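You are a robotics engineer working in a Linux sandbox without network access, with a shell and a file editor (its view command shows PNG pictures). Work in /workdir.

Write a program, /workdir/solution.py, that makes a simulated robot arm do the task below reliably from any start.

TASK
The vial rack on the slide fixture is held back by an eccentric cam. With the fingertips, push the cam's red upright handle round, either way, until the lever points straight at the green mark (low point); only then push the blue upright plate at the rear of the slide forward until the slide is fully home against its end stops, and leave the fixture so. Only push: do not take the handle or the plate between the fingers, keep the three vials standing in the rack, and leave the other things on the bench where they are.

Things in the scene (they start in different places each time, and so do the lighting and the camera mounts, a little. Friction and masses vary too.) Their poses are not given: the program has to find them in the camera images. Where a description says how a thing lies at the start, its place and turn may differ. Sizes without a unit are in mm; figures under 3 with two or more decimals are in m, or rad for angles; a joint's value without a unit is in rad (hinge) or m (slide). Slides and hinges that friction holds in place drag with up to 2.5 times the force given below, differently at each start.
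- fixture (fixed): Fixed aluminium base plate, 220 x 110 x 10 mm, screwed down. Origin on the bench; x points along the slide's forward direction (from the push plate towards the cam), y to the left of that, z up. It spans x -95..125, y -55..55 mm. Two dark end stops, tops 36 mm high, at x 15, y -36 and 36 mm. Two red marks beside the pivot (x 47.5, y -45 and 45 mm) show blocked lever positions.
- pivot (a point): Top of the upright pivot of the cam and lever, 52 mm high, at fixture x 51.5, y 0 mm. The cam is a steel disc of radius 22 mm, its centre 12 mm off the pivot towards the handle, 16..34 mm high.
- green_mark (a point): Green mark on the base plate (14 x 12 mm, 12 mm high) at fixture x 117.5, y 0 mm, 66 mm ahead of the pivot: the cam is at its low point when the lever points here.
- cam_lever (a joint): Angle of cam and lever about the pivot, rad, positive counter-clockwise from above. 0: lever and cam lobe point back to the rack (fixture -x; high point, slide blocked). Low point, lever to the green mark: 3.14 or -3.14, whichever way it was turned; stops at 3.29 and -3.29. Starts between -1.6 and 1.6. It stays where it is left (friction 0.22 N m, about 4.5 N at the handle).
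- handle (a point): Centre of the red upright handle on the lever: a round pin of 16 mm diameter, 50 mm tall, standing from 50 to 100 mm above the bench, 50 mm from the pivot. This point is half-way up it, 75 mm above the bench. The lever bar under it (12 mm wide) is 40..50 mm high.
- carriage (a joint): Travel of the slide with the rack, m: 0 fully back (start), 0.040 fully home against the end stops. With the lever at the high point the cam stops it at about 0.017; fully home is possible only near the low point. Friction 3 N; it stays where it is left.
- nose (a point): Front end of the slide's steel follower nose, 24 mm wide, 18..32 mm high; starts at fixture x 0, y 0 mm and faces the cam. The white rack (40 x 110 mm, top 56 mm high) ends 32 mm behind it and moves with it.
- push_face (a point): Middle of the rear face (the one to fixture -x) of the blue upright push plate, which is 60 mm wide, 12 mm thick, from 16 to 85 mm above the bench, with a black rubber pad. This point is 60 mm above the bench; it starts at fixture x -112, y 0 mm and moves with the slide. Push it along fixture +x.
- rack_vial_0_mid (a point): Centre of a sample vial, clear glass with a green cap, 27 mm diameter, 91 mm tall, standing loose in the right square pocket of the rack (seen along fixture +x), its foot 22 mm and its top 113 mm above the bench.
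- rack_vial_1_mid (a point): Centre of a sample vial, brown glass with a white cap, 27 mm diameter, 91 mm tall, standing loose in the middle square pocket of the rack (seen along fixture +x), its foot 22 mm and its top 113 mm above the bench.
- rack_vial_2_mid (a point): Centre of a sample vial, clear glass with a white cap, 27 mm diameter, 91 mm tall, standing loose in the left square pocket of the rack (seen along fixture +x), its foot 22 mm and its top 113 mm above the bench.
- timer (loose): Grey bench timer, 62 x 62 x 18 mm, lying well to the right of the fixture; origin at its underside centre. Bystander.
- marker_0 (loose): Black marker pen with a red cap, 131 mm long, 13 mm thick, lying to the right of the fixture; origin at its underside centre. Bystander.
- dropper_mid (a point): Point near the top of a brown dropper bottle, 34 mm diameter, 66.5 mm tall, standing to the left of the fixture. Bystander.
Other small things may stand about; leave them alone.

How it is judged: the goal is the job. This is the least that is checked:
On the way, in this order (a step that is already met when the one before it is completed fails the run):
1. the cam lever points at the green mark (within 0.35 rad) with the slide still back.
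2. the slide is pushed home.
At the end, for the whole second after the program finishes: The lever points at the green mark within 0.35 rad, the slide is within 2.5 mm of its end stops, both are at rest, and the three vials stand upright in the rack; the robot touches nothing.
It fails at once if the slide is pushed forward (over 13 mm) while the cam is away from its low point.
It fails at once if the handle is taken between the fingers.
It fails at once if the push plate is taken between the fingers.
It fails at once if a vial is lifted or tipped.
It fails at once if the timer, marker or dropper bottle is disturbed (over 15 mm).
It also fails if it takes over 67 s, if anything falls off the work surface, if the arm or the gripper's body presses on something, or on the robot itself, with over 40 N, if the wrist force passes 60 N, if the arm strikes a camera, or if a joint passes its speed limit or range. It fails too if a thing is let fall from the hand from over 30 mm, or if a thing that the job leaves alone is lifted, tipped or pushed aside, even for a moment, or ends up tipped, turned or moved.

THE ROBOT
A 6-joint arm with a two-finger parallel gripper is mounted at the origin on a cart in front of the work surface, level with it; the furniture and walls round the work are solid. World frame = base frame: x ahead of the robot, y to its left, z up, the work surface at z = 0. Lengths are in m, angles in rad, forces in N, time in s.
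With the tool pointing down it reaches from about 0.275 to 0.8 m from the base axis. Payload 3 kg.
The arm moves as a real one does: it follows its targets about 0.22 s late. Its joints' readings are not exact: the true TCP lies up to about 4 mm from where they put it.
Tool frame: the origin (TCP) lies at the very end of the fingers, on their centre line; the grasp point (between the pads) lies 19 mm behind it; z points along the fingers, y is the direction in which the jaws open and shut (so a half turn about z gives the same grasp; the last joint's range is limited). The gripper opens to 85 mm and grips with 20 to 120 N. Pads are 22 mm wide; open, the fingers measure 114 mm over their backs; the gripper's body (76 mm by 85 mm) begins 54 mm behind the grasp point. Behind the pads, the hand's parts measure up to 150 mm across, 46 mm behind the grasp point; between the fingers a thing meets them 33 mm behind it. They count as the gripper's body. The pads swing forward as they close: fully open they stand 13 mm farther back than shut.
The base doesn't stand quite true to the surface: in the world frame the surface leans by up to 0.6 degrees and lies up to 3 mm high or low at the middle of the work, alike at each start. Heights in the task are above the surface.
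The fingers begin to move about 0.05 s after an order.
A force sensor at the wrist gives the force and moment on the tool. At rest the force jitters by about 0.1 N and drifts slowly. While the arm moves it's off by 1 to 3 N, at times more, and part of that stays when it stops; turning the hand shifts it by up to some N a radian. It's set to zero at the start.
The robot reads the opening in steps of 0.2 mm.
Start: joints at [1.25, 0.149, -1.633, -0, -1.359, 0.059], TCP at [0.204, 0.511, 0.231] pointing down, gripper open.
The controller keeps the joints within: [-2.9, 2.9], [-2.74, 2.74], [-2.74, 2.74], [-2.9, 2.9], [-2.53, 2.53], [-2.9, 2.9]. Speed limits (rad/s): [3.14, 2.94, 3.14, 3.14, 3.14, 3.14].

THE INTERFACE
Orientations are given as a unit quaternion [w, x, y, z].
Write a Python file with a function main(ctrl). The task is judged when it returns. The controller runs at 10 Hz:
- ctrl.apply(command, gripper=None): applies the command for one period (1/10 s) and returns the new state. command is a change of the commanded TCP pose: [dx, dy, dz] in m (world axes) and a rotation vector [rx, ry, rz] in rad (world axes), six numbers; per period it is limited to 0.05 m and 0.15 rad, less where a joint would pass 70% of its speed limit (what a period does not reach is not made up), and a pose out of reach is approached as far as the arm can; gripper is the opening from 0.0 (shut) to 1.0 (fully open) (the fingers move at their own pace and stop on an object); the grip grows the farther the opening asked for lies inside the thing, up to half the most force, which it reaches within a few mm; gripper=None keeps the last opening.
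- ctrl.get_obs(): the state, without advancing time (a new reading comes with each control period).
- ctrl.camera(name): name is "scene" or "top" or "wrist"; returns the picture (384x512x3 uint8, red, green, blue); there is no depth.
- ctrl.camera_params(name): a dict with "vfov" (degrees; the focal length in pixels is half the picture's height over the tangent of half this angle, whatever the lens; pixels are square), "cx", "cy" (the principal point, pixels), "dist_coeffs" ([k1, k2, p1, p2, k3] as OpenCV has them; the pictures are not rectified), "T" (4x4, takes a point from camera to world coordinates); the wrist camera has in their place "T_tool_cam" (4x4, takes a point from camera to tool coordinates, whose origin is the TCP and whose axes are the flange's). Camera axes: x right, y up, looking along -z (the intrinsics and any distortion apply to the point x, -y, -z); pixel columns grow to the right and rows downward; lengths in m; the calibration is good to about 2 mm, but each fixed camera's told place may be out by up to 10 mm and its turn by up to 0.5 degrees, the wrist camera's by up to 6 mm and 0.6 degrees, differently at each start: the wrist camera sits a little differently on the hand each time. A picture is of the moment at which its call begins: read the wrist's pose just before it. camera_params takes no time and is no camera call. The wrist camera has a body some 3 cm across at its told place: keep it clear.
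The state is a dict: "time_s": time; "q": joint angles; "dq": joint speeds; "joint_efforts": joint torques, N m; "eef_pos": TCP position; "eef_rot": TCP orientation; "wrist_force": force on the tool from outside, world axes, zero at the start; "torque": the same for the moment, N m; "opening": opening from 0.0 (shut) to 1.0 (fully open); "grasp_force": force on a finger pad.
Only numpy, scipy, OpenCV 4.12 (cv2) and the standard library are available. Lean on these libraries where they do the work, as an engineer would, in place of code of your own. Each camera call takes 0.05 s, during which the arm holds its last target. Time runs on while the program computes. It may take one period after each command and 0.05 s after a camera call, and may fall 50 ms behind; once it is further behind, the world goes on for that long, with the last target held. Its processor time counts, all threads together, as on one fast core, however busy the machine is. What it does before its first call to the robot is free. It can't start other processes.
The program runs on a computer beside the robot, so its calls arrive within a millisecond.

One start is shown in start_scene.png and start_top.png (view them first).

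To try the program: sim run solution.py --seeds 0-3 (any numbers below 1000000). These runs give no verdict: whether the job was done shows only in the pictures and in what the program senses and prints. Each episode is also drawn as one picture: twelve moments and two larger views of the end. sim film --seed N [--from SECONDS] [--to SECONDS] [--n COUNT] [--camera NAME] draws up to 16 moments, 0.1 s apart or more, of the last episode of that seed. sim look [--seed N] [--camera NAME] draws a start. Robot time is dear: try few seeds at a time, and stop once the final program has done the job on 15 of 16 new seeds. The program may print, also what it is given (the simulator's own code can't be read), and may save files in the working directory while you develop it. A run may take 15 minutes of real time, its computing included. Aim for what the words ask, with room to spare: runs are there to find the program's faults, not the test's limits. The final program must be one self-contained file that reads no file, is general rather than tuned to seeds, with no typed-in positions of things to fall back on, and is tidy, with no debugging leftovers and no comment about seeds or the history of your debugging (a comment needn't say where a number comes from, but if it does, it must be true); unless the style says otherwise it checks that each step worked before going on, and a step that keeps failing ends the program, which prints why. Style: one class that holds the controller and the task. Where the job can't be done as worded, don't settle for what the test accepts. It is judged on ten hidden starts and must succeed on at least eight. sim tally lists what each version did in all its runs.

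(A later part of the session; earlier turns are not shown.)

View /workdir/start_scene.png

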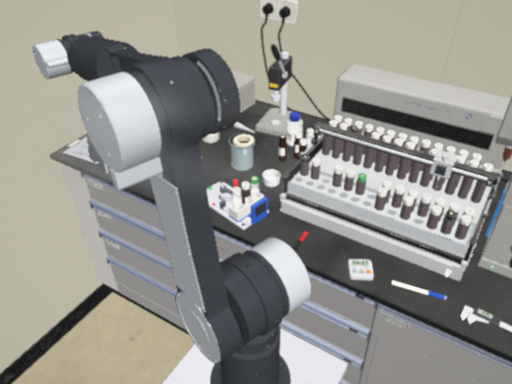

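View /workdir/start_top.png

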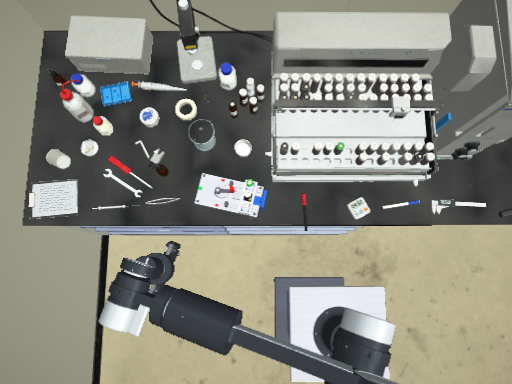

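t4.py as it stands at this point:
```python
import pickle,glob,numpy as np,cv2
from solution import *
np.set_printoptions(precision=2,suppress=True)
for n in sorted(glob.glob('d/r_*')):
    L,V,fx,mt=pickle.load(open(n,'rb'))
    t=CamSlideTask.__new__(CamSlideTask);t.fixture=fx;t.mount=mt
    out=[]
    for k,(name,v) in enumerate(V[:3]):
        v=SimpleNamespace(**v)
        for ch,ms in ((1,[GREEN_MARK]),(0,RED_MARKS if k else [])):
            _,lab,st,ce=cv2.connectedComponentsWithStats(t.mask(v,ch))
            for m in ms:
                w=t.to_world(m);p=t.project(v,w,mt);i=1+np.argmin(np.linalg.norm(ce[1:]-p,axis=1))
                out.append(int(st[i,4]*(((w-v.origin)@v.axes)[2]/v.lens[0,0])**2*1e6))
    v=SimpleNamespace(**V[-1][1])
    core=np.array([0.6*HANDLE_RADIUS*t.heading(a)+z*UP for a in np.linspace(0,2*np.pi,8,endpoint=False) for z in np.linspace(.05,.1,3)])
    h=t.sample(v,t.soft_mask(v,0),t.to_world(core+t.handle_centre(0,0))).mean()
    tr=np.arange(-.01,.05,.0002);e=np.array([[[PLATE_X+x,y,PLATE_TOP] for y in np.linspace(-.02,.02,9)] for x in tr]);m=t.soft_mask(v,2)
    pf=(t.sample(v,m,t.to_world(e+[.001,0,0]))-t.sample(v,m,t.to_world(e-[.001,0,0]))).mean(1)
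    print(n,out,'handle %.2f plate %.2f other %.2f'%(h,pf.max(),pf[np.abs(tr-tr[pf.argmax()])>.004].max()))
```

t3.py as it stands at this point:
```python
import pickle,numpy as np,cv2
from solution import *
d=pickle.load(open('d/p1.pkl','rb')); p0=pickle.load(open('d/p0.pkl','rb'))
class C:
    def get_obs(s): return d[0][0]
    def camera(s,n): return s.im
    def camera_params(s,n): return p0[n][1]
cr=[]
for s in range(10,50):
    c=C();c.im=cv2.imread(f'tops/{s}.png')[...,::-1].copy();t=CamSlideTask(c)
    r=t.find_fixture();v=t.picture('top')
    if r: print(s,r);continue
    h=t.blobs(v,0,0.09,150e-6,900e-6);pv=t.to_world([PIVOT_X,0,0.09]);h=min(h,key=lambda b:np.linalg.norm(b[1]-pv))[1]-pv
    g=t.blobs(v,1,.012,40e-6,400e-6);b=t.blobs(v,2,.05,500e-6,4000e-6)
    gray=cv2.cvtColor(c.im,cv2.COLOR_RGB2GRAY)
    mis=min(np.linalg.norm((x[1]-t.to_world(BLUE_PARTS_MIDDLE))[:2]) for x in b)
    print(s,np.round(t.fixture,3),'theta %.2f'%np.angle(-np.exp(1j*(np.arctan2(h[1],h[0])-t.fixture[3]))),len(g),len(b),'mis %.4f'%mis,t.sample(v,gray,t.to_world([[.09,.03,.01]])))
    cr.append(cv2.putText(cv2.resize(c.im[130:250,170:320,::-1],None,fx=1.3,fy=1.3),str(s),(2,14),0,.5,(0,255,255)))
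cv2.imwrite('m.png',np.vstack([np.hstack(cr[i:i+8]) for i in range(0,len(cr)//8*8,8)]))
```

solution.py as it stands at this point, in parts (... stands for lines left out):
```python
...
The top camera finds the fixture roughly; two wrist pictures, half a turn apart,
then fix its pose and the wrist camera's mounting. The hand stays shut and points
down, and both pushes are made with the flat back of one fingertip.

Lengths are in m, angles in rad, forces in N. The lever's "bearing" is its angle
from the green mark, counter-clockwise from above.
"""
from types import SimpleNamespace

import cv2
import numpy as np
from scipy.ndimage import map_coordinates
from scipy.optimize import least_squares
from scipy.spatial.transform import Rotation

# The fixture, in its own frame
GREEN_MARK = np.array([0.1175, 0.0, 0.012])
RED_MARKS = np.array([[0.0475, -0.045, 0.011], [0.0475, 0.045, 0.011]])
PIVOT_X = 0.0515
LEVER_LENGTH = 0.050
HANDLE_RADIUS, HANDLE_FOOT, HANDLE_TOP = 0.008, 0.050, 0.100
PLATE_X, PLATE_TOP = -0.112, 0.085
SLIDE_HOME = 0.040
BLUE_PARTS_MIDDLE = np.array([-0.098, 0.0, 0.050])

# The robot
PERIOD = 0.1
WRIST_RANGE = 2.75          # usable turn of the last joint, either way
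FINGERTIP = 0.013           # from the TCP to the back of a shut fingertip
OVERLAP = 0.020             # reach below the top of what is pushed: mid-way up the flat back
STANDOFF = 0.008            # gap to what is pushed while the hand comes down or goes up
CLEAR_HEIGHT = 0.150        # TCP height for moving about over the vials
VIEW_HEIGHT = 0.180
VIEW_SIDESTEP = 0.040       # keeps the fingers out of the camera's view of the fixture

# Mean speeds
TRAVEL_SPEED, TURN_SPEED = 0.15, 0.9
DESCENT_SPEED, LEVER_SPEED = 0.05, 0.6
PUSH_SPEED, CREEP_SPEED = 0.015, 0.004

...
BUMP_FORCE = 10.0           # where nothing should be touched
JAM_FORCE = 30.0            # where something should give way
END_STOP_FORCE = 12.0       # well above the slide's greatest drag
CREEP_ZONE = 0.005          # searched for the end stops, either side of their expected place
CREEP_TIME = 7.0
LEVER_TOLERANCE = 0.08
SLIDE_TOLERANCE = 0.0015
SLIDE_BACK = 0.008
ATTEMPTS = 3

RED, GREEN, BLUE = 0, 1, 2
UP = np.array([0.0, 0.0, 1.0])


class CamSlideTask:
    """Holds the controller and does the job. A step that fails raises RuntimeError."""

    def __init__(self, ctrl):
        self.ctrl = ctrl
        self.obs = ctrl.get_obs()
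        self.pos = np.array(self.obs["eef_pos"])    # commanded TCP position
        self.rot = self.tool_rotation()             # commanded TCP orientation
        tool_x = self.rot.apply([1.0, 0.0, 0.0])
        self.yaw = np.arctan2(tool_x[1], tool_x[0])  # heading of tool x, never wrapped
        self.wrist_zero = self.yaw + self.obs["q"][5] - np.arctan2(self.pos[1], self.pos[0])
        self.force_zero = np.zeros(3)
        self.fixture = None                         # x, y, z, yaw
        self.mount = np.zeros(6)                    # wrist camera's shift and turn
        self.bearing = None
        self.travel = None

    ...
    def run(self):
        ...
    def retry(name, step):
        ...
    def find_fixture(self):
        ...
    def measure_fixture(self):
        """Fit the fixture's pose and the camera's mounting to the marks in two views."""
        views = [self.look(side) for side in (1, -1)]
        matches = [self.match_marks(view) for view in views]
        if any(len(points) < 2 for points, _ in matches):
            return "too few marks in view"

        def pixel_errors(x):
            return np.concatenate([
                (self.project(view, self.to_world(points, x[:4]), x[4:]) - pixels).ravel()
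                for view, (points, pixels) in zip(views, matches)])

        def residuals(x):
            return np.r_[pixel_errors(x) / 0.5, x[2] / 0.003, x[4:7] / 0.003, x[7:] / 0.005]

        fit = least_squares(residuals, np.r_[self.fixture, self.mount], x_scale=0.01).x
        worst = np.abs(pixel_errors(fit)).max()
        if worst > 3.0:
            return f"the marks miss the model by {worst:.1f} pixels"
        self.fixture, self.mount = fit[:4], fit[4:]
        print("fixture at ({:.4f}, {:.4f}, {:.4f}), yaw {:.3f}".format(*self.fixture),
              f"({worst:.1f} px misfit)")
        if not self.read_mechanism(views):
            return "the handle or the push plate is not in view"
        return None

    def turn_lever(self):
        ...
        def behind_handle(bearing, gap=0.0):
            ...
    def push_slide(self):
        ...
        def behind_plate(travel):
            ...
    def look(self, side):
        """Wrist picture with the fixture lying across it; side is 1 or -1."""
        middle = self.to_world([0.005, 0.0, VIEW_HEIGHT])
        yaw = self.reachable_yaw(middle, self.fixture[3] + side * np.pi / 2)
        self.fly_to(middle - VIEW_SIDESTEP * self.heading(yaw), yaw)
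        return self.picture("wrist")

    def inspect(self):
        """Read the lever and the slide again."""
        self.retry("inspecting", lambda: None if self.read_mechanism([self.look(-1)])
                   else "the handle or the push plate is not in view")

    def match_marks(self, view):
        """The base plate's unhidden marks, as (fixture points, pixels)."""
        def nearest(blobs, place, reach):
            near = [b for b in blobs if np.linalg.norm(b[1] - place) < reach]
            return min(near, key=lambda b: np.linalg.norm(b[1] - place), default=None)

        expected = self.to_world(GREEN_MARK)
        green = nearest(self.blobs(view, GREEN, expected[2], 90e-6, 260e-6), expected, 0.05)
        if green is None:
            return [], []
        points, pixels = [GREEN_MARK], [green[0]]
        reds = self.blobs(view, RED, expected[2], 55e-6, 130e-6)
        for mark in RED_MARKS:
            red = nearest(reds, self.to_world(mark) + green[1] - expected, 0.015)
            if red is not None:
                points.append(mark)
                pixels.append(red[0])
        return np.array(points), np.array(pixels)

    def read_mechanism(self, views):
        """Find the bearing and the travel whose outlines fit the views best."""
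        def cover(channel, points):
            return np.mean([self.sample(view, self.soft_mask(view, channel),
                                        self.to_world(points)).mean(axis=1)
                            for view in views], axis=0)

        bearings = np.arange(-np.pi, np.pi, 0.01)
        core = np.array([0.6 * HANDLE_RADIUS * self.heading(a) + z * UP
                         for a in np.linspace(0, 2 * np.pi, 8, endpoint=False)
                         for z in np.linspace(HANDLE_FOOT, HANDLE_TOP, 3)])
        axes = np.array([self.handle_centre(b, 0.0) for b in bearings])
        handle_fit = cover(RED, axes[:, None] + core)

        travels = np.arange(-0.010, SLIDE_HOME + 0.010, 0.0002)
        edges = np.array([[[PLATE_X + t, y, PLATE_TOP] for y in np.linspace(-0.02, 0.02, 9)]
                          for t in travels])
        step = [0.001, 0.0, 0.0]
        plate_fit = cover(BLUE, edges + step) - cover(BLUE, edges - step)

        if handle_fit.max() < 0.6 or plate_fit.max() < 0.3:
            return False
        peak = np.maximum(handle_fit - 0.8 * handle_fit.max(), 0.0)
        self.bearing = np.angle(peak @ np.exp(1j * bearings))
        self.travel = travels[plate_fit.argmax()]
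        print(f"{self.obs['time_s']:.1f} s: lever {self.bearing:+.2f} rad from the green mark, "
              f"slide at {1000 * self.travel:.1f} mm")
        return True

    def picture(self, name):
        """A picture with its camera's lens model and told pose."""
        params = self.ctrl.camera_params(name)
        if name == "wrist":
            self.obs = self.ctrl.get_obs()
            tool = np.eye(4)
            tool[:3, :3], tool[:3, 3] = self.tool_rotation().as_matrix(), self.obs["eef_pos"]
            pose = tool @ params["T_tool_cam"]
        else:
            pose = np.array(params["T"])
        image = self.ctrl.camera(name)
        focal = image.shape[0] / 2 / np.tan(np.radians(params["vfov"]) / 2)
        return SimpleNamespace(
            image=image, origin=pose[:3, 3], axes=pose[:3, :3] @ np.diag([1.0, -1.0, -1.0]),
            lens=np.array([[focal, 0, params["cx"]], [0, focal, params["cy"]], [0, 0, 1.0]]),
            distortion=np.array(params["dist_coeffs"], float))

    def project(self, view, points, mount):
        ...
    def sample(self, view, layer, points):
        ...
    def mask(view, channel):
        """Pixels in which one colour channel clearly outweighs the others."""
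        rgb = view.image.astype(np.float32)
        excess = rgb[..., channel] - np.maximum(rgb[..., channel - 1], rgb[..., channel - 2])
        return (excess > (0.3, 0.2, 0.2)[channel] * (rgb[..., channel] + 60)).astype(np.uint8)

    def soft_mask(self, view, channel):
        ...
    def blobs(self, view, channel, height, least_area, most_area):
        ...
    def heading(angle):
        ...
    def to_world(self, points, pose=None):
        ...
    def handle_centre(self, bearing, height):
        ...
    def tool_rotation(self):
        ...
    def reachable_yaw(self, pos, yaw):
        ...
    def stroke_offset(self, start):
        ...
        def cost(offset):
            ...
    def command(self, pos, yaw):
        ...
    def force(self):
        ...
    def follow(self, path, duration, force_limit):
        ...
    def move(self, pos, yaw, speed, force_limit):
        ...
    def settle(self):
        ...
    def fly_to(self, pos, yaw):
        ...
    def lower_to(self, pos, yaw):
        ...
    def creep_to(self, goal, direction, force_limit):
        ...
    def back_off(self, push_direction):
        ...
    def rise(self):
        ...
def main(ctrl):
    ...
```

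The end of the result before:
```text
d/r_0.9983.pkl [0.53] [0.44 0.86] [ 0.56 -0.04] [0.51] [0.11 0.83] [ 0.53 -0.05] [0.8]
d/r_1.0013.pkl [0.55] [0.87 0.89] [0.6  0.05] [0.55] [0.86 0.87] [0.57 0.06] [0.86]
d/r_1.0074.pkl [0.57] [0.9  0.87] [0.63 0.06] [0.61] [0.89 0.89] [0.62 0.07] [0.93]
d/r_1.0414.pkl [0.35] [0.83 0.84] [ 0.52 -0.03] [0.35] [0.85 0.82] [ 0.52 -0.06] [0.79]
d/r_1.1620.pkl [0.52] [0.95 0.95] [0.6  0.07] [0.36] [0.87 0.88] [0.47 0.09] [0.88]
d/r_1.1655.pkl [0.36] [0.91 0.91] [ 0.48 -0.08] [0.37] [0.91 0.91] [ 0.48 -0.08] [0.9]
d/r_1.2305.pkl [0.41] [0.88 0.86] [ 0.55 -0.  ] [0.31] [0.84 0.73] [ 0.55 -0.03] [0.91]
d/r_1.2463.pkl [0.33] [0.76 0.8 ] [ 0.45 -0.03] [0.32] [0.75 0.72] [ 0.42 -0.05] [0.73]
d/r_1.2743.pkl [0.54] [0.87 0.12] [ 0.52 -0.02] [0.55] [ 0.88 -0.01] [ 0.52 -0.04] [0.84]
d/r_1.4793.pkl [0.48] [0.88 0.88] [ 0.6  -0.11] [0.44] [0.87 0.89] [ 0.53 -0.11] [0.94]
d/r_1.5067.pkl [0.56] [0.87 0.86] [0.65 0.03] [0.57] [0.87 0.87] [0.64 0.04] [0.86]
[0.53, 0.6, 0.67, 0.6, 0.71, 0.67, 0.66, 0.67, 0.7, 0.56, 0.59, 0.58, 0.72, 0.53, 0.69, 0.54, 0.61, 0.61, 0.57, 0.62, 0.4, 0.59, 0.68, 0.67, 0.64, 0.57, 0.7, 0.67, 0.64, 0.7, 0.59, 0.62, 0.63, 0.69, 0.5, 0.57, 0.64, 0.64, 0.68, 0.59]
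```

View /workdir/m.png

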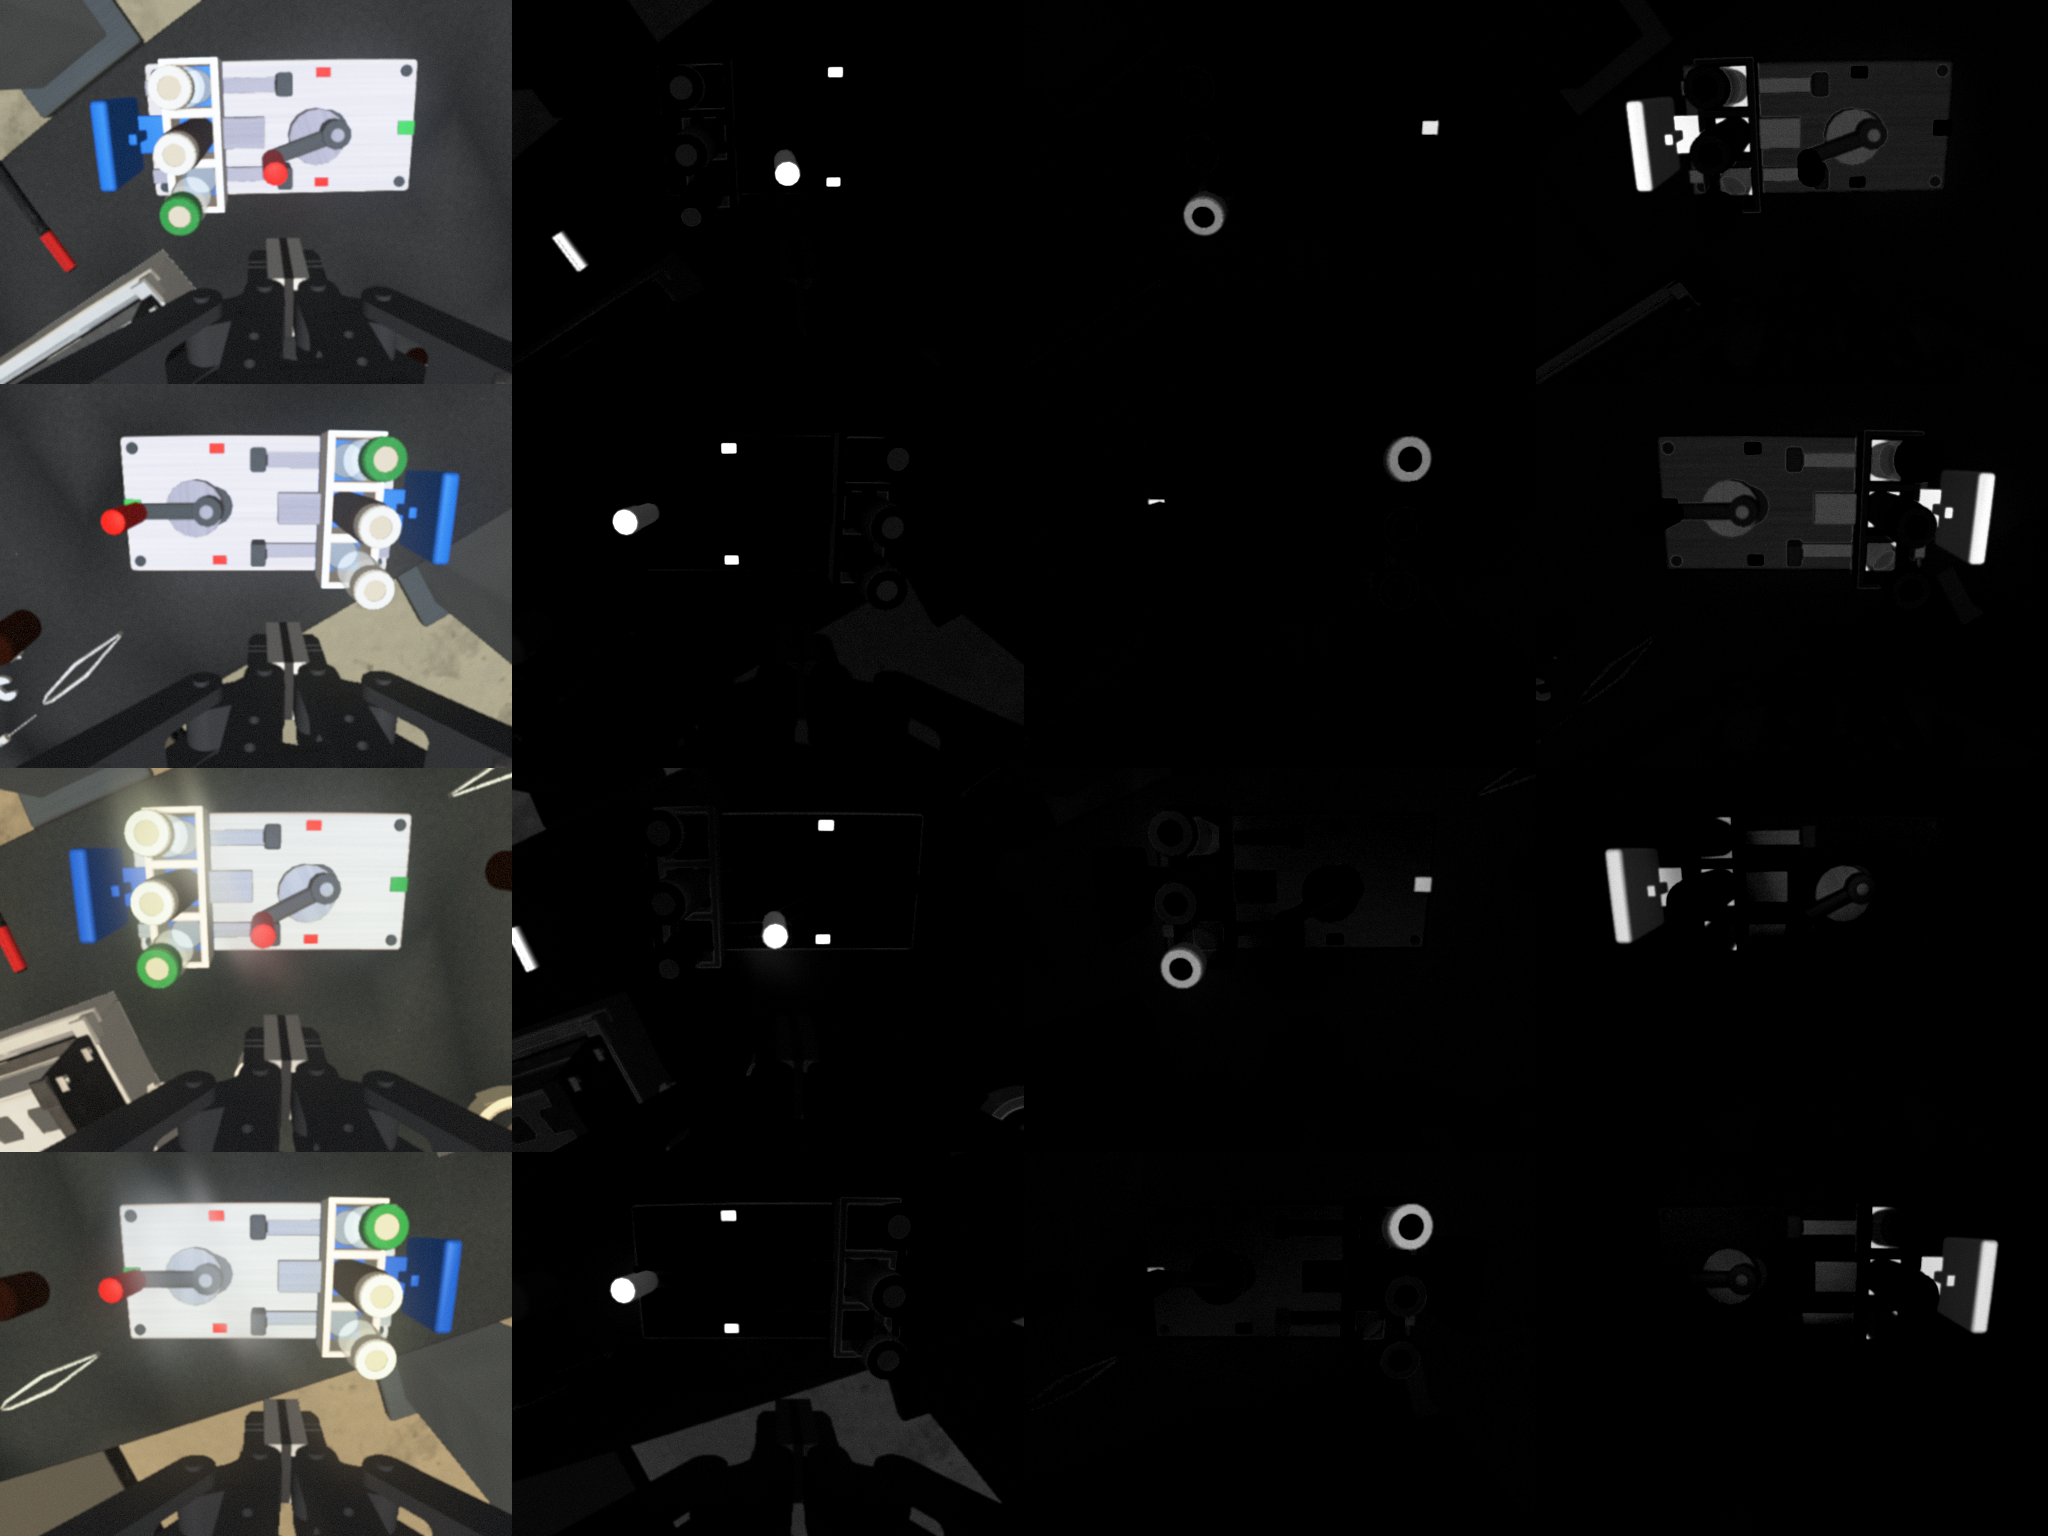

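```bash
cd /workdir; python3 - <<'E'
s=open('solution.py').read()
def rep(a,b):
    global s
    assert s.count(a)==1,a
    s=s.replace(a,b)
rep("from types import","from itertools import cycle\nfrom types import")
rep("HANDLE_RADIUS, HANDLE_FOOT, HANDLE_TOP = 0.008, 0.050, 0.100","HANDLE_RADIUS, HANDLE_TOP = 0.008, 0.100")
rep("VIEW_HEIGHT = 0.180\n","VIEWPOINTS = [(0.005, 0.0, 0.18), (0.030, 0.0, 0.21), (-0.020, 0.0, 0.21)]  # fixture frame\n")
rep('''RED, GREEN, BLUE = 0, 1, 2
UP = np.array([0.0, 0.0, 1.0])
''','''RED, GREEN, BLUE = 0, 1, 2
COLOUR_EXCESS = (0.33, 0.18, 0.24)  # about half of what the coloured parts' tops show
''')
rep('''        self.bearing = None
        self.travel = None
''','''        self.viewpoints = cycle(VIEWPOINTS)
        self.viewpoint = next(self.viewpoints)
        self.bearing = None
        self.plate_start = None                     # fixture x of the plate's edge as first seen
        self.travel = None
''')
rep('return "too few marks in view"','return self.poor_view("too few marks in view")')
rep('return f"the marks miss the model by {worst:.1f} pixels"','return self.poor_view(f"the marks miss the model by {worst:.1f} pixels")')
rep('''        if not self.read_mechanism(views):
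            return "the handle or the push plate is not in view"
        return None
''','''        return self.read_mechanism(views)
''')
rep("self.to_world([0.005, 0.0, VIEW_HEIGHT])","self.to_world(self.viewpoint)")
rep('''        self.retry("inspecting", lambda: None if self.read_mechanism([self.look(-1)])
                   else "the handle or the push plate is not in view")
''','''        self.retry("inspecting", lambda: self.read_mechanism([self.look(-1)]))

    def poor_view(self, fault):
        """Pass a fault on, and take the next pictures from elsewhere."""
        self.viewpoint = next(self.viewpoints)
        return fault
''')
a=s.index("    def read_mechanism"); b=s.index("    def picture")
s=s[:a]+'''    def read_mechanism(self, views):
        """Find the handle's top and the plate's rear edge. Returns None or what is wrong."""
        def cover(channel, points):
            return np.mean([self.sample(view, self.soft_mask(view, channel),
                                        self.to_world(points)).mean(axis=1)
                            for view in views], axis=0)

        bearings = np.arange(-np.pi, np.pi, 0.01)
        disc = np.array([share * HANDLE_RADIUS * self.heading(angle) for share in (0.35, 0.7)
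                         for angle in np.linspace(0, 2 * np.pi, 12, endpoint=False)])
        centres = np.array([self.handle_centre(bearing, HANDLE_TOP) for bearing in bearings])
        handle_fit = cover(RED, centres[:, None] + disc)
        if handle_fit.max() < 0.6:
            return self.poor_view("the handle is not seen")

        places = PLATE_X + np.arange(-0.010, SLIDE_HOME + 0.010, 0.0002)
        edges = np.array([[[x, y, PLATE_TOP] for y in np.linspace(-0.02, 0.02, 9)] for x in places])
        step = [0.001, 0.0, 0.0]
        plate_fit = cover(BLUE, edges + step) - cover(BLUE, edges - step)
        if plate_fit.max() < 0.3:
            return self.poor_view("the push plate is not seen")

        plate = places[plate_fit.argmax()]
        if self.plate_start is None:
            if abs(plate - PLATE_X) > SLIDE_BACK:
                return self.poor_view("the slide is not seen fully back")
            self.plate_start = plate
        self.travel = plate - self.plate_start
        peak = np.maximum(handle_fit - 0.8 * handle_fit.max(), 0.0)
        self.bearing = np.angle(peak @ np.exp(1j * bearings))
        print(f"{self.obs['time_s']:.1f} s: lever {self.bearing:+.2f} rad from the green mark, "
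              f"slide at {1000 * self.travel:.1f} mm")
        return None

'''+s[b:]
rep('''        """Pixels in which one colour channel clearly outweighs the others."""
        rgb = view.image.astype(np.float32)
''','''        """Pixels where one channel outweighs the others; in linear light, white glare cancels."""
        rgb = (view.image.astype(np.float32) / 255) ** 2.2
''')
rep("(excess > (0.3, 0.2, 0.2)[channel] * (rgb[..., channel] + 60))","(excess > COLOUR_EXCESS[channel])")
rep("55e-6, 130e-6","60e-6, 150e-6")
rep("90e-6, 260e-6","80e-6, 280e-6")
rep("SLIDE_BACK = 0.008","SLIDE_BACK = 0.006")
open('solution.py','w').write(s)
E
sed -i 's/h=t.sample.*//; /tr=np.arange/d; /pf=(/d; /core=/d; s/print(n,out,.*/print(n,out)/' t4.py; python3 t4.py
python3 t3.py | awk '{print $1,$(NF-1)}' | tr '\n' ';'
cat > t6.py <<'E'
import pickle,glob,numpy as np,cv2,io,contextlib,time
from solution import *
np.set_printoptions(precision=2,suppress=True,linewidth=200)
d=pickle.load(open('d/p1.pkl','rb'))
class C:
    def get_obs(s): return d[0][0]
rng=np.random.default_rng(0);Y,X=np.mgrid[:384,:512]
def go(V,gain=1,glare=0):
    t=CamSlideTask(C());g=sum(glare*np.exp(-((X-rng.uniform(100,440))**2+(Y-rng.uniform(60,200))**2)/2/40**2) for _ in range(2))
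    it=iter([SimpleNamespace(**{**v,'image':(np.clip((v['image']/255)**2.2*gain+g[...,None],0,1)**(1/2.2)*255).round().astype(np.uint8)}) for n,v in V[:4]+V[-1:]])
    t.picture=lambda n:next(it);t.look=lambda s:next(it)
    with contextlib.redirect_stdout(io.StringIO()):
        r=t.find_fixture() or t.measure_fixture()
        if r: return r
        o=[*t.fixture[:3]*1000,t.fixture[3],t.bearing,(t.plate_start-PLATE_X)*1000]
        for k in range(2):
            r=t.read_mechanism([next(it)])
            if r: return r
            o+=[t.bearing,t.travel*1000]
    return np.array(o)
print()
for n in sorted(glob.glob('d/r_*')):
    L,V,fx,mt=pickle.load(open(n,'rb'))
    b=go(V);print(n,b,'old',fx*[1000,1000,1000,1])
    rs=[go(V,g,gl) for g,gl in[(.7,0),(1.25,0),(1,.15),(1,.15),(1,.3),(1,.3)]]
    print('    ',np.max([abs(r-b) for r in rs if not isinstance(r,str)],0),[(i,r) for i,r in enumerate(rs) if isinstance(r,str)])
E
python3 t6.py; awk 'length>100' solution.py
```

```text
d/r_0.9983.pkl [178, 163, 51, 86, 173, 26, 87]
d/r_1.0013.pkl [202, 155, 85, 93, 152, 90, 86]
d/r_1.0074.pkl [181, 149, 93, 89, 156, 95, 89]
d/r_1.0414.pkl [202, 153, 94, 88, 160, 88, 86]
d/r_1.1620.pkl [161, 152, 90, 97, 141, 91, 73]
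d/r_1.1655.pkl [208, 158, 95, 94, 167, 99, 89]
d/r_1.2305.pkl [173, 156, 94, 100, 141, 96, 87]
d/r_1.2463.pkl [181, 142, 89, 86, 143, 92, 87]
d/r_1.2743.pkl [175, 160, 96, 337, 166, 95, 1]
d/r_1.4793.pkl [223, 172, 87, 100, 174, 98, 95]
d/r_1.5067.pkl [205, 151, 71, 93, 154, 415, 95]
10 0.0066;11 0.0040;12 0.0058;13 0.0029;14 0.0025;15 0.0033;16 0.0053;17 0.0002;18 0.0078;19 0.0074;20 0.0023;21 0.0071;22 0.0068;23 0.0042;24 0.0028;25 0.0051;26 0.0068;27 0.0058;28 0.0046;29 0.0057;30 0.0060;31 0.0058;32 0.0040;33 0.0063;34 0.0037;35 0.0032;36 0.0059;37 0.0032;38 0.0037;39 0.0064;40 0.0024;41 0.0042;42 0.0052;43 0.0026;44 0.0048;45 0.0058;46 0.0019;47 0.0022;48 0.0061;49 0.0045;
d/r_0.9983.pkl [467.03 364.81   0.94   0.99  -1.63   0.6   -0.03   0.    -0.03  40.  ] old [467.47 364.56   2.02   1.  ]
     [0.09 0.08 0.2  0.   0.   0.4  0.   0.2  0.   0.4 ] []
d/r_1.0013.pkl [440.78 339.13  -0.58   1.    -2.83   1.6   -0.01   0.    -0.01  40.2 ] old [440.74 339.11  -0.09   1.  ]
     [0.04 0.05 0.13 0.   0.   0.4  0.   0.2  0.   0.2 ] []
d/r_1.0074.pkl [466.29 351.78  -2.37   1.    -2.8    1.4    0.     0.2    0.    40.  ] old [466.52 351.68  -2.16   1.01]
     [0.08 0.04 0.05 0.   0.   0.6  0.   0.6  0.   0.4 ] []
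d/r_1.0414.pkl [461.38 351.43  -1.97   1.04  -3.11   1.4    0.01  -0.2    0.01  39.8 ] old [461.57 351.51  -1.39   1.04]
     [0.07 0.08 0.2  0.   0.   0.6  0.   0.4  0.   0.2 ] []
d/r_1.1620.pkl [435.95 320.82   0.28   1.16   1.54   2.     0.    -0.2    0.    40.  ] old [435.92 320.94   0.51   1.16]
     [0.12 0.06 0.17 0.   0.   0.4  0.01 0.4  0.01 0.4 ] []
d/r_1.1655.pkl [487.54 365.19   1.35   1.17   2.62   0.8   -0.04   0.    -0.04  40.4 ] old [487.58 364.91   2.34   1.17]
     [0.15 0.08 0.32 0.   0.   0.8  0.   0.2  0.01 0.2 ] []
d/r_1.2305.pkl [459.08 362.84   0.24   1.23  -2.67   0.6   -0.     0.     0.     0.4 ] old [459.01 362.67   1.13   1.23]
     [0.06 0.1  0.32 0.   0.   1.   0.   0.2  0.   0.6 ] []
d/r_1.2463.pkl [447.29 320.19   0.47   1.25   2.52   1.8    0.03  -0.2    0.03  39.4 ] old [447.18 320.33   0.7    1.25]
     [0.21 0.21 0.24 0.   0.01 0.8  0.   0.2  0.   0.4 ] []
d/r_1.2743.pkl [451.36 357.16   0.26   1.28   1.83   1.    -0.    -0.2   -0.    39.8 ] old [450.84 357.42   0.97   1.27]
     [0.27 0.22 0.21 0.   0.   0.2  0.   0.2  0.   0.2 ] []
d/r_1.4793.pkl [450.14 351.01  -0.28   1.48   2.53   0.8    0.01   0.2    0.01  40.2 ] old [449.92 351.03   0.15   1.48]
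     [0.31 0.14 0.25 0.   0.   0.8  0.   0.2  0.   0.2 ] []
d/r_1.5067.pkl [462.75 361.63  -2.26   1.51  -2.01   1.    -0.01   0.4   -0.    40.8 ] old [462.87 361.59  -1.71   1.51]
     [0.45 0.14 0.2  0.01 0.01 0.2  0.   0.2  0.   0.2 ] []
```

```bash
cd /workdir; show(){ grep -v "drawn\|fixture at" $1 | sed 's/peaks.*{/{/' | grep -v printed; }
sim run solution.py --seeds 2000 > c.log; show c.log
grep -q Done c.log && { sim run solution.py --seeds 3000-3007 > a.log; show a.log; [ $(grep -c Done a.log) = 8 ] && { sim run solution.py --seeds 3008-3015 > b.log; show b.log; }; }
rm -f m.png f.png; python3 -c "
import cv2,glob,numpy as np
ims=[cv2.imread(glob.glob(f'pics/film_*_{s}.png')[0]) for s in range(3000,3016)]
w=[cv2.putText(cv2.resize(i[675:1000,60:540],None,fx=.9,fy=.9),str(3000+k),(4,20),0,.6,(0,255,255)) for k,i in enumerate(ims)]
cv2.imwrite('m.png',np.vstack([np.hstack(w[i:i+4]) for i in range(0,16,4)]))
w=[np.hstack([i[:225,:300],i[450:675,900:1200]])[40:190] for i in ims]
cv2.imwrite('f.png',np.vstack([np.hstack(w[i:i+2]) for i in range(0,16,2)]))
"
```

```text
seed 2000: ran (36.05 s)
  {'wrist_N': 21.88, 'joint_speed': 0.44}
    6.9 s: lever -2.67 rad from the green mark, slide at 0.0 mm
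    22.8 s: lever -0.00 rad from the green mark, slide at 0.2 mm
    34.7 s: lever -0.00 rad from the green mark, slide at 40.2 mm
    Done: the lever points at the green mark and the slide is home.
1 run
seed 3000: ran (36.05 s)
  {'wrist_N': 15.72, 'joint_speed': 0.5}
    6.8 s: lever +3.00 rad from the green mark, slide at 0.0 mm
    22.8 s: lever -0.02 rad from the green mark, slide at 0.2 mm
    34.7 s: lever -0.02 rad from the green mark, slide at 40.2 mm
    Done: the lever points at the green mark and the slide is home.
seed 3001: ran (32.55 s)
  {'wrist_N': 16.22, 'joint_speed': 0.47}
    6.9 s: lever +1.74 rad from the green mark, slide at 0.0 mm
    19.4 s: lever -0.02 rad from the green mark, slide at -0.2 mm
    31.2 s: lever -0.02 rad from the green mark, slide at 40.2 mm
    Done: the lever points at the green mark and the slide is home.
seed 3002: ran (36.75 s)
  {'wrist_N': 18.72, 'joint_speed': 0.44}
    7.0 s: lever -2.83 rad from the green mark, slide at 0.0 mm
    23.4 s: lever -0.02 rad from the green mark, slide at -0.2 mm
    35.4 s: lever -0.02 rad from the green mark, slide at 39.8 mm
    Done: the lever points at the green mark and the slide is home.
seed 3003: ran (33.55 s)
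  {'wrist_N': 16.87, 'joint_speed': 0.45}
    7.0 s: lever +2.04 rad from the green mark, slide at 0.0 mm
    20.4 s: lever -0.03 rad from the green mark, slide at -0.2 mm
    32.2 s: lever -0.03 rad from the green mark, slide at 39.8 mm
    Done: the lever points at the green mark and the slide is home.
seed 3004: ran (34.75 s)
  {'wrist_N': 17.34, 'joint_speed': 0.43}
    7.1 s: lever +2.36 rad from the green mark, slide at 0.0 mm
    21.4 s: lever +0.00 rad from the green mark, slide at -0.4 mm
    33.4 s: lever +0.00 rad from the green mark, slide at 39.8 mm
    Done: the lever points at the green mark and the slide is home.
seed 3005: ran (35.85 s)
  {'wrist_N': 14.72, 'joint_speed': 0.45}
    7.2 s: lever -2.64 rad from the green mark, slide at 0.0 mm
    22.6 s: lever +0.00 rad from the green mark, slide at 0.2 mm
    34.5 s: lever +0.00 rad from the green mark, slide at 40.2 mm
    Done: the lever points at the green mark and the slide is home.
seed 3006: ran (36.25 s)
  {'wrist_N': 15.34, 'joint_speed': 0.45}
    6.8 s: lever +1.85 rad from the green mark, slide at 0.0 mm
    23.1 s: lever -0.03 rad from the green mark, slide at 0.2 mm
    34.9 s: lever -0.04 rad from the green mark, slide at 40.4 mm
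    Done: the lever points at the green mark and the slide is home.
seed 3007: ran (36.05 s)
  {'wrist_N': 19.29, 'joint_speed': 0.44}
    7.0 s: lever +2.73 rad from the green mark, slide at 0.0 mm
    22.9 s: lever +0.00 rad from the green mark, slide at -0.2 mm
    34.7 s: lever +0.00 rad from the green mark, slide at 40.0 mm
    Done: the lever points at the green mark and the slide is home.
8 run
seed 3008: ran (32.95 s)
  {'wrist_N': 17.19, 'joint_speed': 0.48}
    6.9 s: lever +1.74 rad from the green mark, slide at 0.0 mm
    19.6 s: lever -0.01 rad from the green mark, slide at 0.2 mm
    31.6 s: lever -0.01 rad from the green mark, slide at 40.4 mm
    Done: the lever points at the green mark and the slide is home.
seed 3009: ran (38.95 s)
  {'wrist_N': 17.79, 'joint_speed': 0.44}
    7.0 s: lever +2.44 rad from the green mark, slide at 0.0 mm
    25.6 s: lever -0.01 rad from the green mark, slide at 0.2 mm
    37.6 s: lever -0.01 rad from the green mark, slide at 40.4 mm
    Done: the lever points at the green mark and the slide is home.
seed 3010: ran (36.05 s)
  {'wrist_N': 18.12, 'joint_speed': 0.44}
    6.8 s: lever +3.07 rad from the green mark, slide at 0.0 mm
    22.9 s: lever -0.03 rad from the green mark, slide at 0.0 mm
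    34.7 s: lever -0.03 rad from the green mark, slide at 40.2 mm
    Done: the lever points at the green mark and the slide is home.
seed 3011: ran (37.25 s)
  {'wrist_N': 16.86, 'joint_speed': 0.44}
    7.1 s: lever +3.09 rad from the green mark, slide at 0.0 mm
    23.9 s: lever -0.00 rad from the green mark, slide at 0.0 mm
    35.9 s: lever -0.00 rad from the green mark, slide at 40.0 mm
    Done: the lever points at the green mark and the slide is home.
seed 3012: ran (35.05 s)
  {'wrist_N': 16.34, 'joint_speed': 0.44}
    6.9 s: lever -2.37 rad from the green mark, slide at 0.0 mm
    21.8 s: lever +0.02 rad from the green mark, slide at 0.0 mm
    33.7 s: lever +0.02 rad from the green mark, slide at 39.6 mm
    Done: the lever points at the green mark and the slide is home.
seed 3013: ran (35.55 s)
  {'wrist_N': 18.76, 'joint_speed': 0.44}
    6.9 s: lever -2.53 rad from the green mark, slide at 0.0 mm
    22.4 s: lever -0.01 rad from the green mark, slide at 0.2 mm
    34.2 s: lever -0.01 rad from the green mark, slide at 40.0 mm
    Done: the lever points at the green mark and the slide is home.
seed 3014: ran (33.75 s)
  {'wrist_N': 14.28, 'joint_speed': 0.46}
    7.1 s: lever +2.15 rad from the green mark, slide at 0.0 mm
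    20.4 s: lever +0.00 rad from the green mark, slide at 0.0 mm
    32.4 s: lever +0.00 rad from the green mark, slide at 40.0 mm
    Done: the lever points at the green mark and the slide is home.
seed 3015: ran (35.85 s)
  {'wrist_N': 17.49, 'joint_speed': 0.44}
    6.9 s: lever -2.86 rad from the green mark, slide at 0.0 mm
    22.6 s: lever -0.01 rad from the green mark, slide at 0.2 mm
    34.5 s: lever -0.01 rad from the green mark, slide at 40.2 mm
    Done: the lever points at the green mark and the slide is home.
8 run
```

View /workdir/m.png

View /workdir/f.png

```bash
cd /workdir; sim tally; sed -n 175,275p solution.py
```

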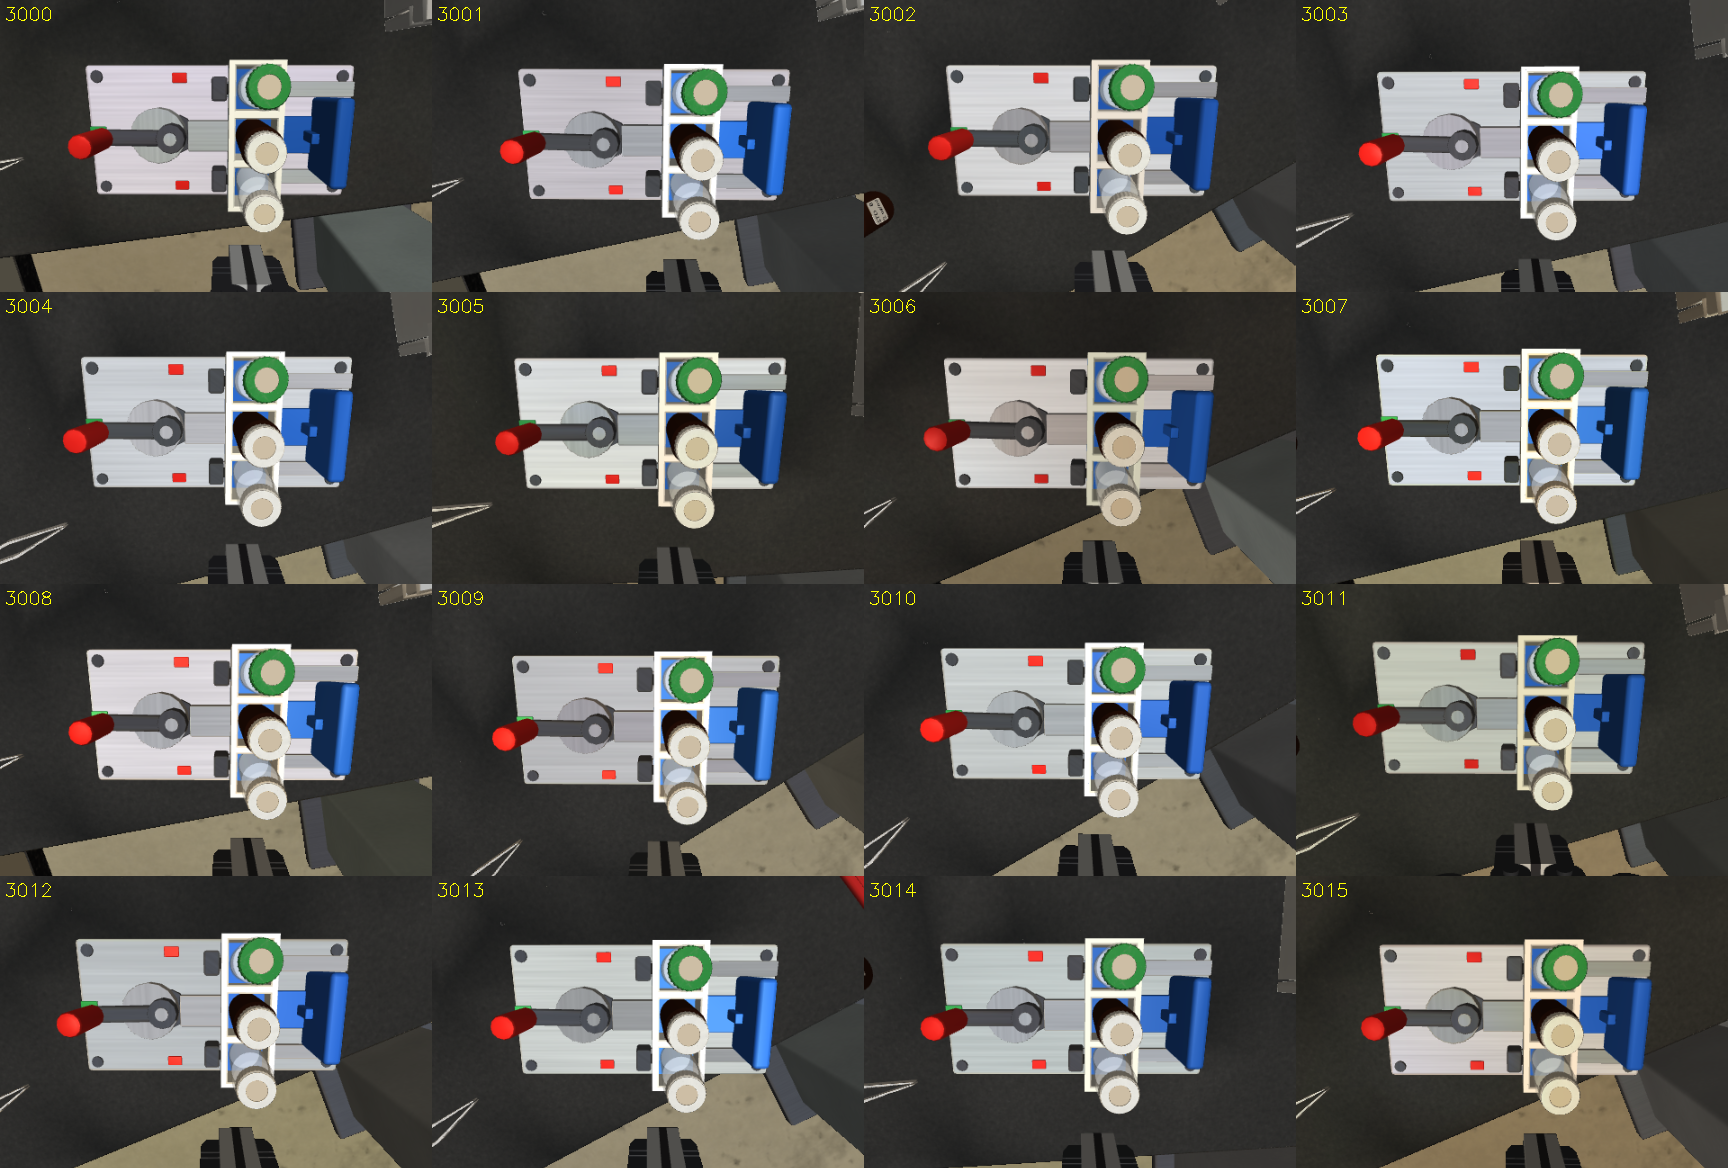

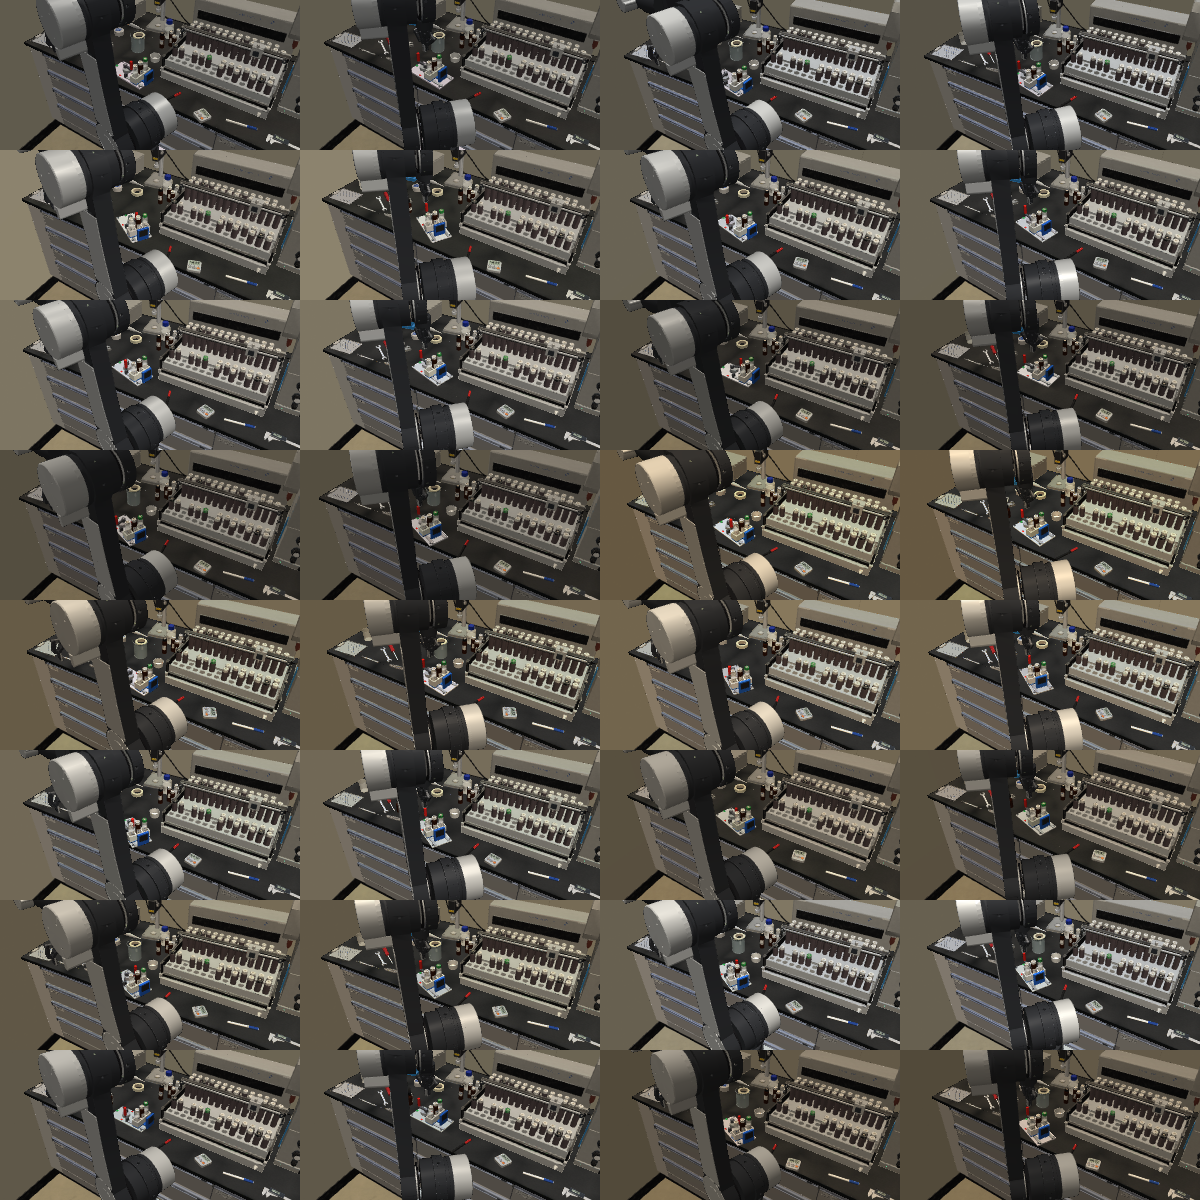

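```text
version 1, probe.py: 1 runs, on seeds 0; peak wrist force 0 N, highest fall 0 mm, largest shift of a thing to be left alone 0 mm
version 2, probe.py: 1 runs, on seeds 0; peak wrist force 1 N, highest fall 0 mm, largest shift of a thing to be left alone 0 mm
version 3, dev.py: 2 runs, on seeds 0,2; peak wrist force 18 N, highest fall 0 mm, largest shift of a thing to be left alone 0 mm
version 4, dev.py: 8 runs, on seeds 1-4,10,18,25,47; peak wrist force 20 N, highest fall 0 mm, largest shift of a thing to be left alone 0 mm
version 5, solution.py: 8 runs, on seeds 1000-1007; peak wrist force 26 N, highest fall 0 mm, largest shift of a thing to be left alone 0 mm
version 6, dev.py: 1 runs, on seeds 1002; peak wrist force 26 N, highest fall 0 mm, largest shift of a thing to be left alone 0 mm
version 7, dev2.py: 1 runs, on seeds 1002; peak wrist force 26 N, highest fall 0 mm, largest shift of a thing to be left alone 0 mm
version 8, dev.py: 3 runs, on seeds 10,1002,2000; peak wrist force 22 N, highest fall 0 mm, largest shift of a thing to be left alone 0 mm
version 9, solution.py: 8 runs, on seeds 2000-2007; peak wrist force 22 N, highest fall 0 mm, largest shift of a thing to be left alone 0 mm
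version 10, solution.py as it stands: 17 runs, on seeds 2000,3000-3015; peak wrist force 22 N, highest fall 0 mm, largest shift of a thing to be left alone 0 mm

        def behind_plate(travel):
            return self.to_world([PLATE_X + travel - FINGERTIP, 0.0, PLATE_TOP - OVERLAP])

        start = behind_plate(self.travel - STANDOFF)
        yaw = self.reachable_yaw(start, self.yaw)
        stopped = False
        if self.lower_to(start, yaw):
            stopped = (self.move(behind_plate(SLIDE_HOME - CREEP_ZONE), yaw, PUSH_SPEED, JAM_FORCE)
                       or self.creep_to(behind_plate(SLIDE_HOME + CREEP_ZONE), forward,
                                        END_STOP_FORCE))
            self.back_off(forward)
        self.inspect()
        if not stopped:
            return "the end stops were not felt"
        if self.travel < SLIDE_HOME - SLIDE_TOLERANCE:
            return f"the slide stands at {1000 * self.travel:.1f} mm"
        if abs(self.bearing) > 2 * LEVER_TOLERANCE:
            return "the lever has left the green mark"
        return None

    # --------------------------------------------------------------- perception

    def look(self, side):
        """Wrist picture with the fixture lying across it; side is 1 or -1."""
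        middle = self.to_world(self.viewpoint)
        yaw = self.reachable_yaw(middle, self.fixture[3] + side * np.pi / 2)
        self.fly_to(middle - VIEW_SIDESTEP * self.heading(yaw), yaw)
        return self.picture("wrist")

    def inspect(self):
        """Read the lever and the slide again."""
        self.retry("inspecting", lambda: self.read_mechanism([self.look(-1)]))

    def poor_view(self, fault):
        """Pass a fault on, and take the next pictures from elsewhere."""
        self.viewpoint = next(self.viewpoints)
        return fault

    def match_marks(self, view):
        """The base plate's unhidden marks, as (fixture points, pixels)."""
        def nearest(blobs, place, reach):
            near = [b for b in blobs if np.linalg.norm(b[1] - place) < reach]
            return min(near, key=lambda b: np.linalg.norm(b[1] - place), default=None)

        expected = self.to_world(GREEN_MARK)
        green = nearest(self.blobs(view, GREEN, expected[2], 80e-6, 280e-6), expected, 0.05)
        if green is None:
            return [], []
        points, pixels = [GREEN_MARK], [green[0]]
        reds = self.blobs(view, RED, expected[2], 60e-6, 150e-6)
        for mark in RED_MARKS:
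            red = nearest(reds, self.to_world(mark) + green[1] - expected, 0.015)
            if red is not None:
                points.append(mark)
                pixels.append(red[0])
        return np.array(points), np.array(pixels)

    def read_mechanism(self, views):
        """Find the handle's top and the plate's rear edge. Returns None or what is wrong."""
        def cover(channel, points):
            return np.mean([self.sample(view, self.soft_mask(view, channel),
                                        self.to_world(points)).mean(axis=1)
                            for view in views], axis=0)

        bearings = np.arange(-np.pi, np.pi, 0.01)
        disc = np.array([share * HANDLE_RADIUS * self.heading(angle) for share in (0.35, 0.7)
                         for angle in np.linspace(0, 2 * np.pi, 12, endpoint=False)])
        centres = np.array([self.handle_centre(bearing, HANDLE_TOP) for bearing in bearings])
        handle_fit = cover(RED, centres[:, None] + disc)
        if handle_fit.max() < 0.6:
            return self.poor_view("the handle is not seen")

        places = PLATE_X + np.arange(-0.010, SLIDE_HOME + 0.010, 0.0002)
        edges = np.array([[[x, y, PLATE_TOP] for y in np.linspace(-0.02, 0.02, 9)] for x in places])
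        step = [0.001, 0.0, 0.0]
        plate_fit = cover(BLUE, edges + step) - cover(BLUE, edges - step)
        if plate_fit.max() < 0.3:
            return self.poor_view("the push plate is not seen")

        plate = places[plate_fit.argmax()]
        if self.plate_start is None:
            if abs(plate - PLATE_X) > SLIDE_BACK:
                return self.poor_view("the slide is not seen fully back")
            self.plate_start = plate
        self.travel = plate - self.plate_start
        peak = np.maximum(handle_fit - 0.8 * handle_fit.max(), 0.0)
        self.bearing = np.angle(peak @ np.exp(1j * bearings))
        print(f"{self.obs['time_s']:.1f} s: lever {self.bearing:+.2f} rad from the green mark, "
              f"slide at {1000 * self.travel:.1f} mm")
        return None

    def picture(self, name):
        """A picture with its camera's lens model and told pose."""
        params = self.ctrl.camera_params(name)
        if name == "wrist":
            self.obs = self.ctrl.get_obs()
            tool = np.eye(4)
            tool[:3, :3], tool[:3, 3] = self.tool_rotation().as_matrix(), self.obs["eef_pos"]
            pose = tool @ params["T_tool_cam"]
        else:
```

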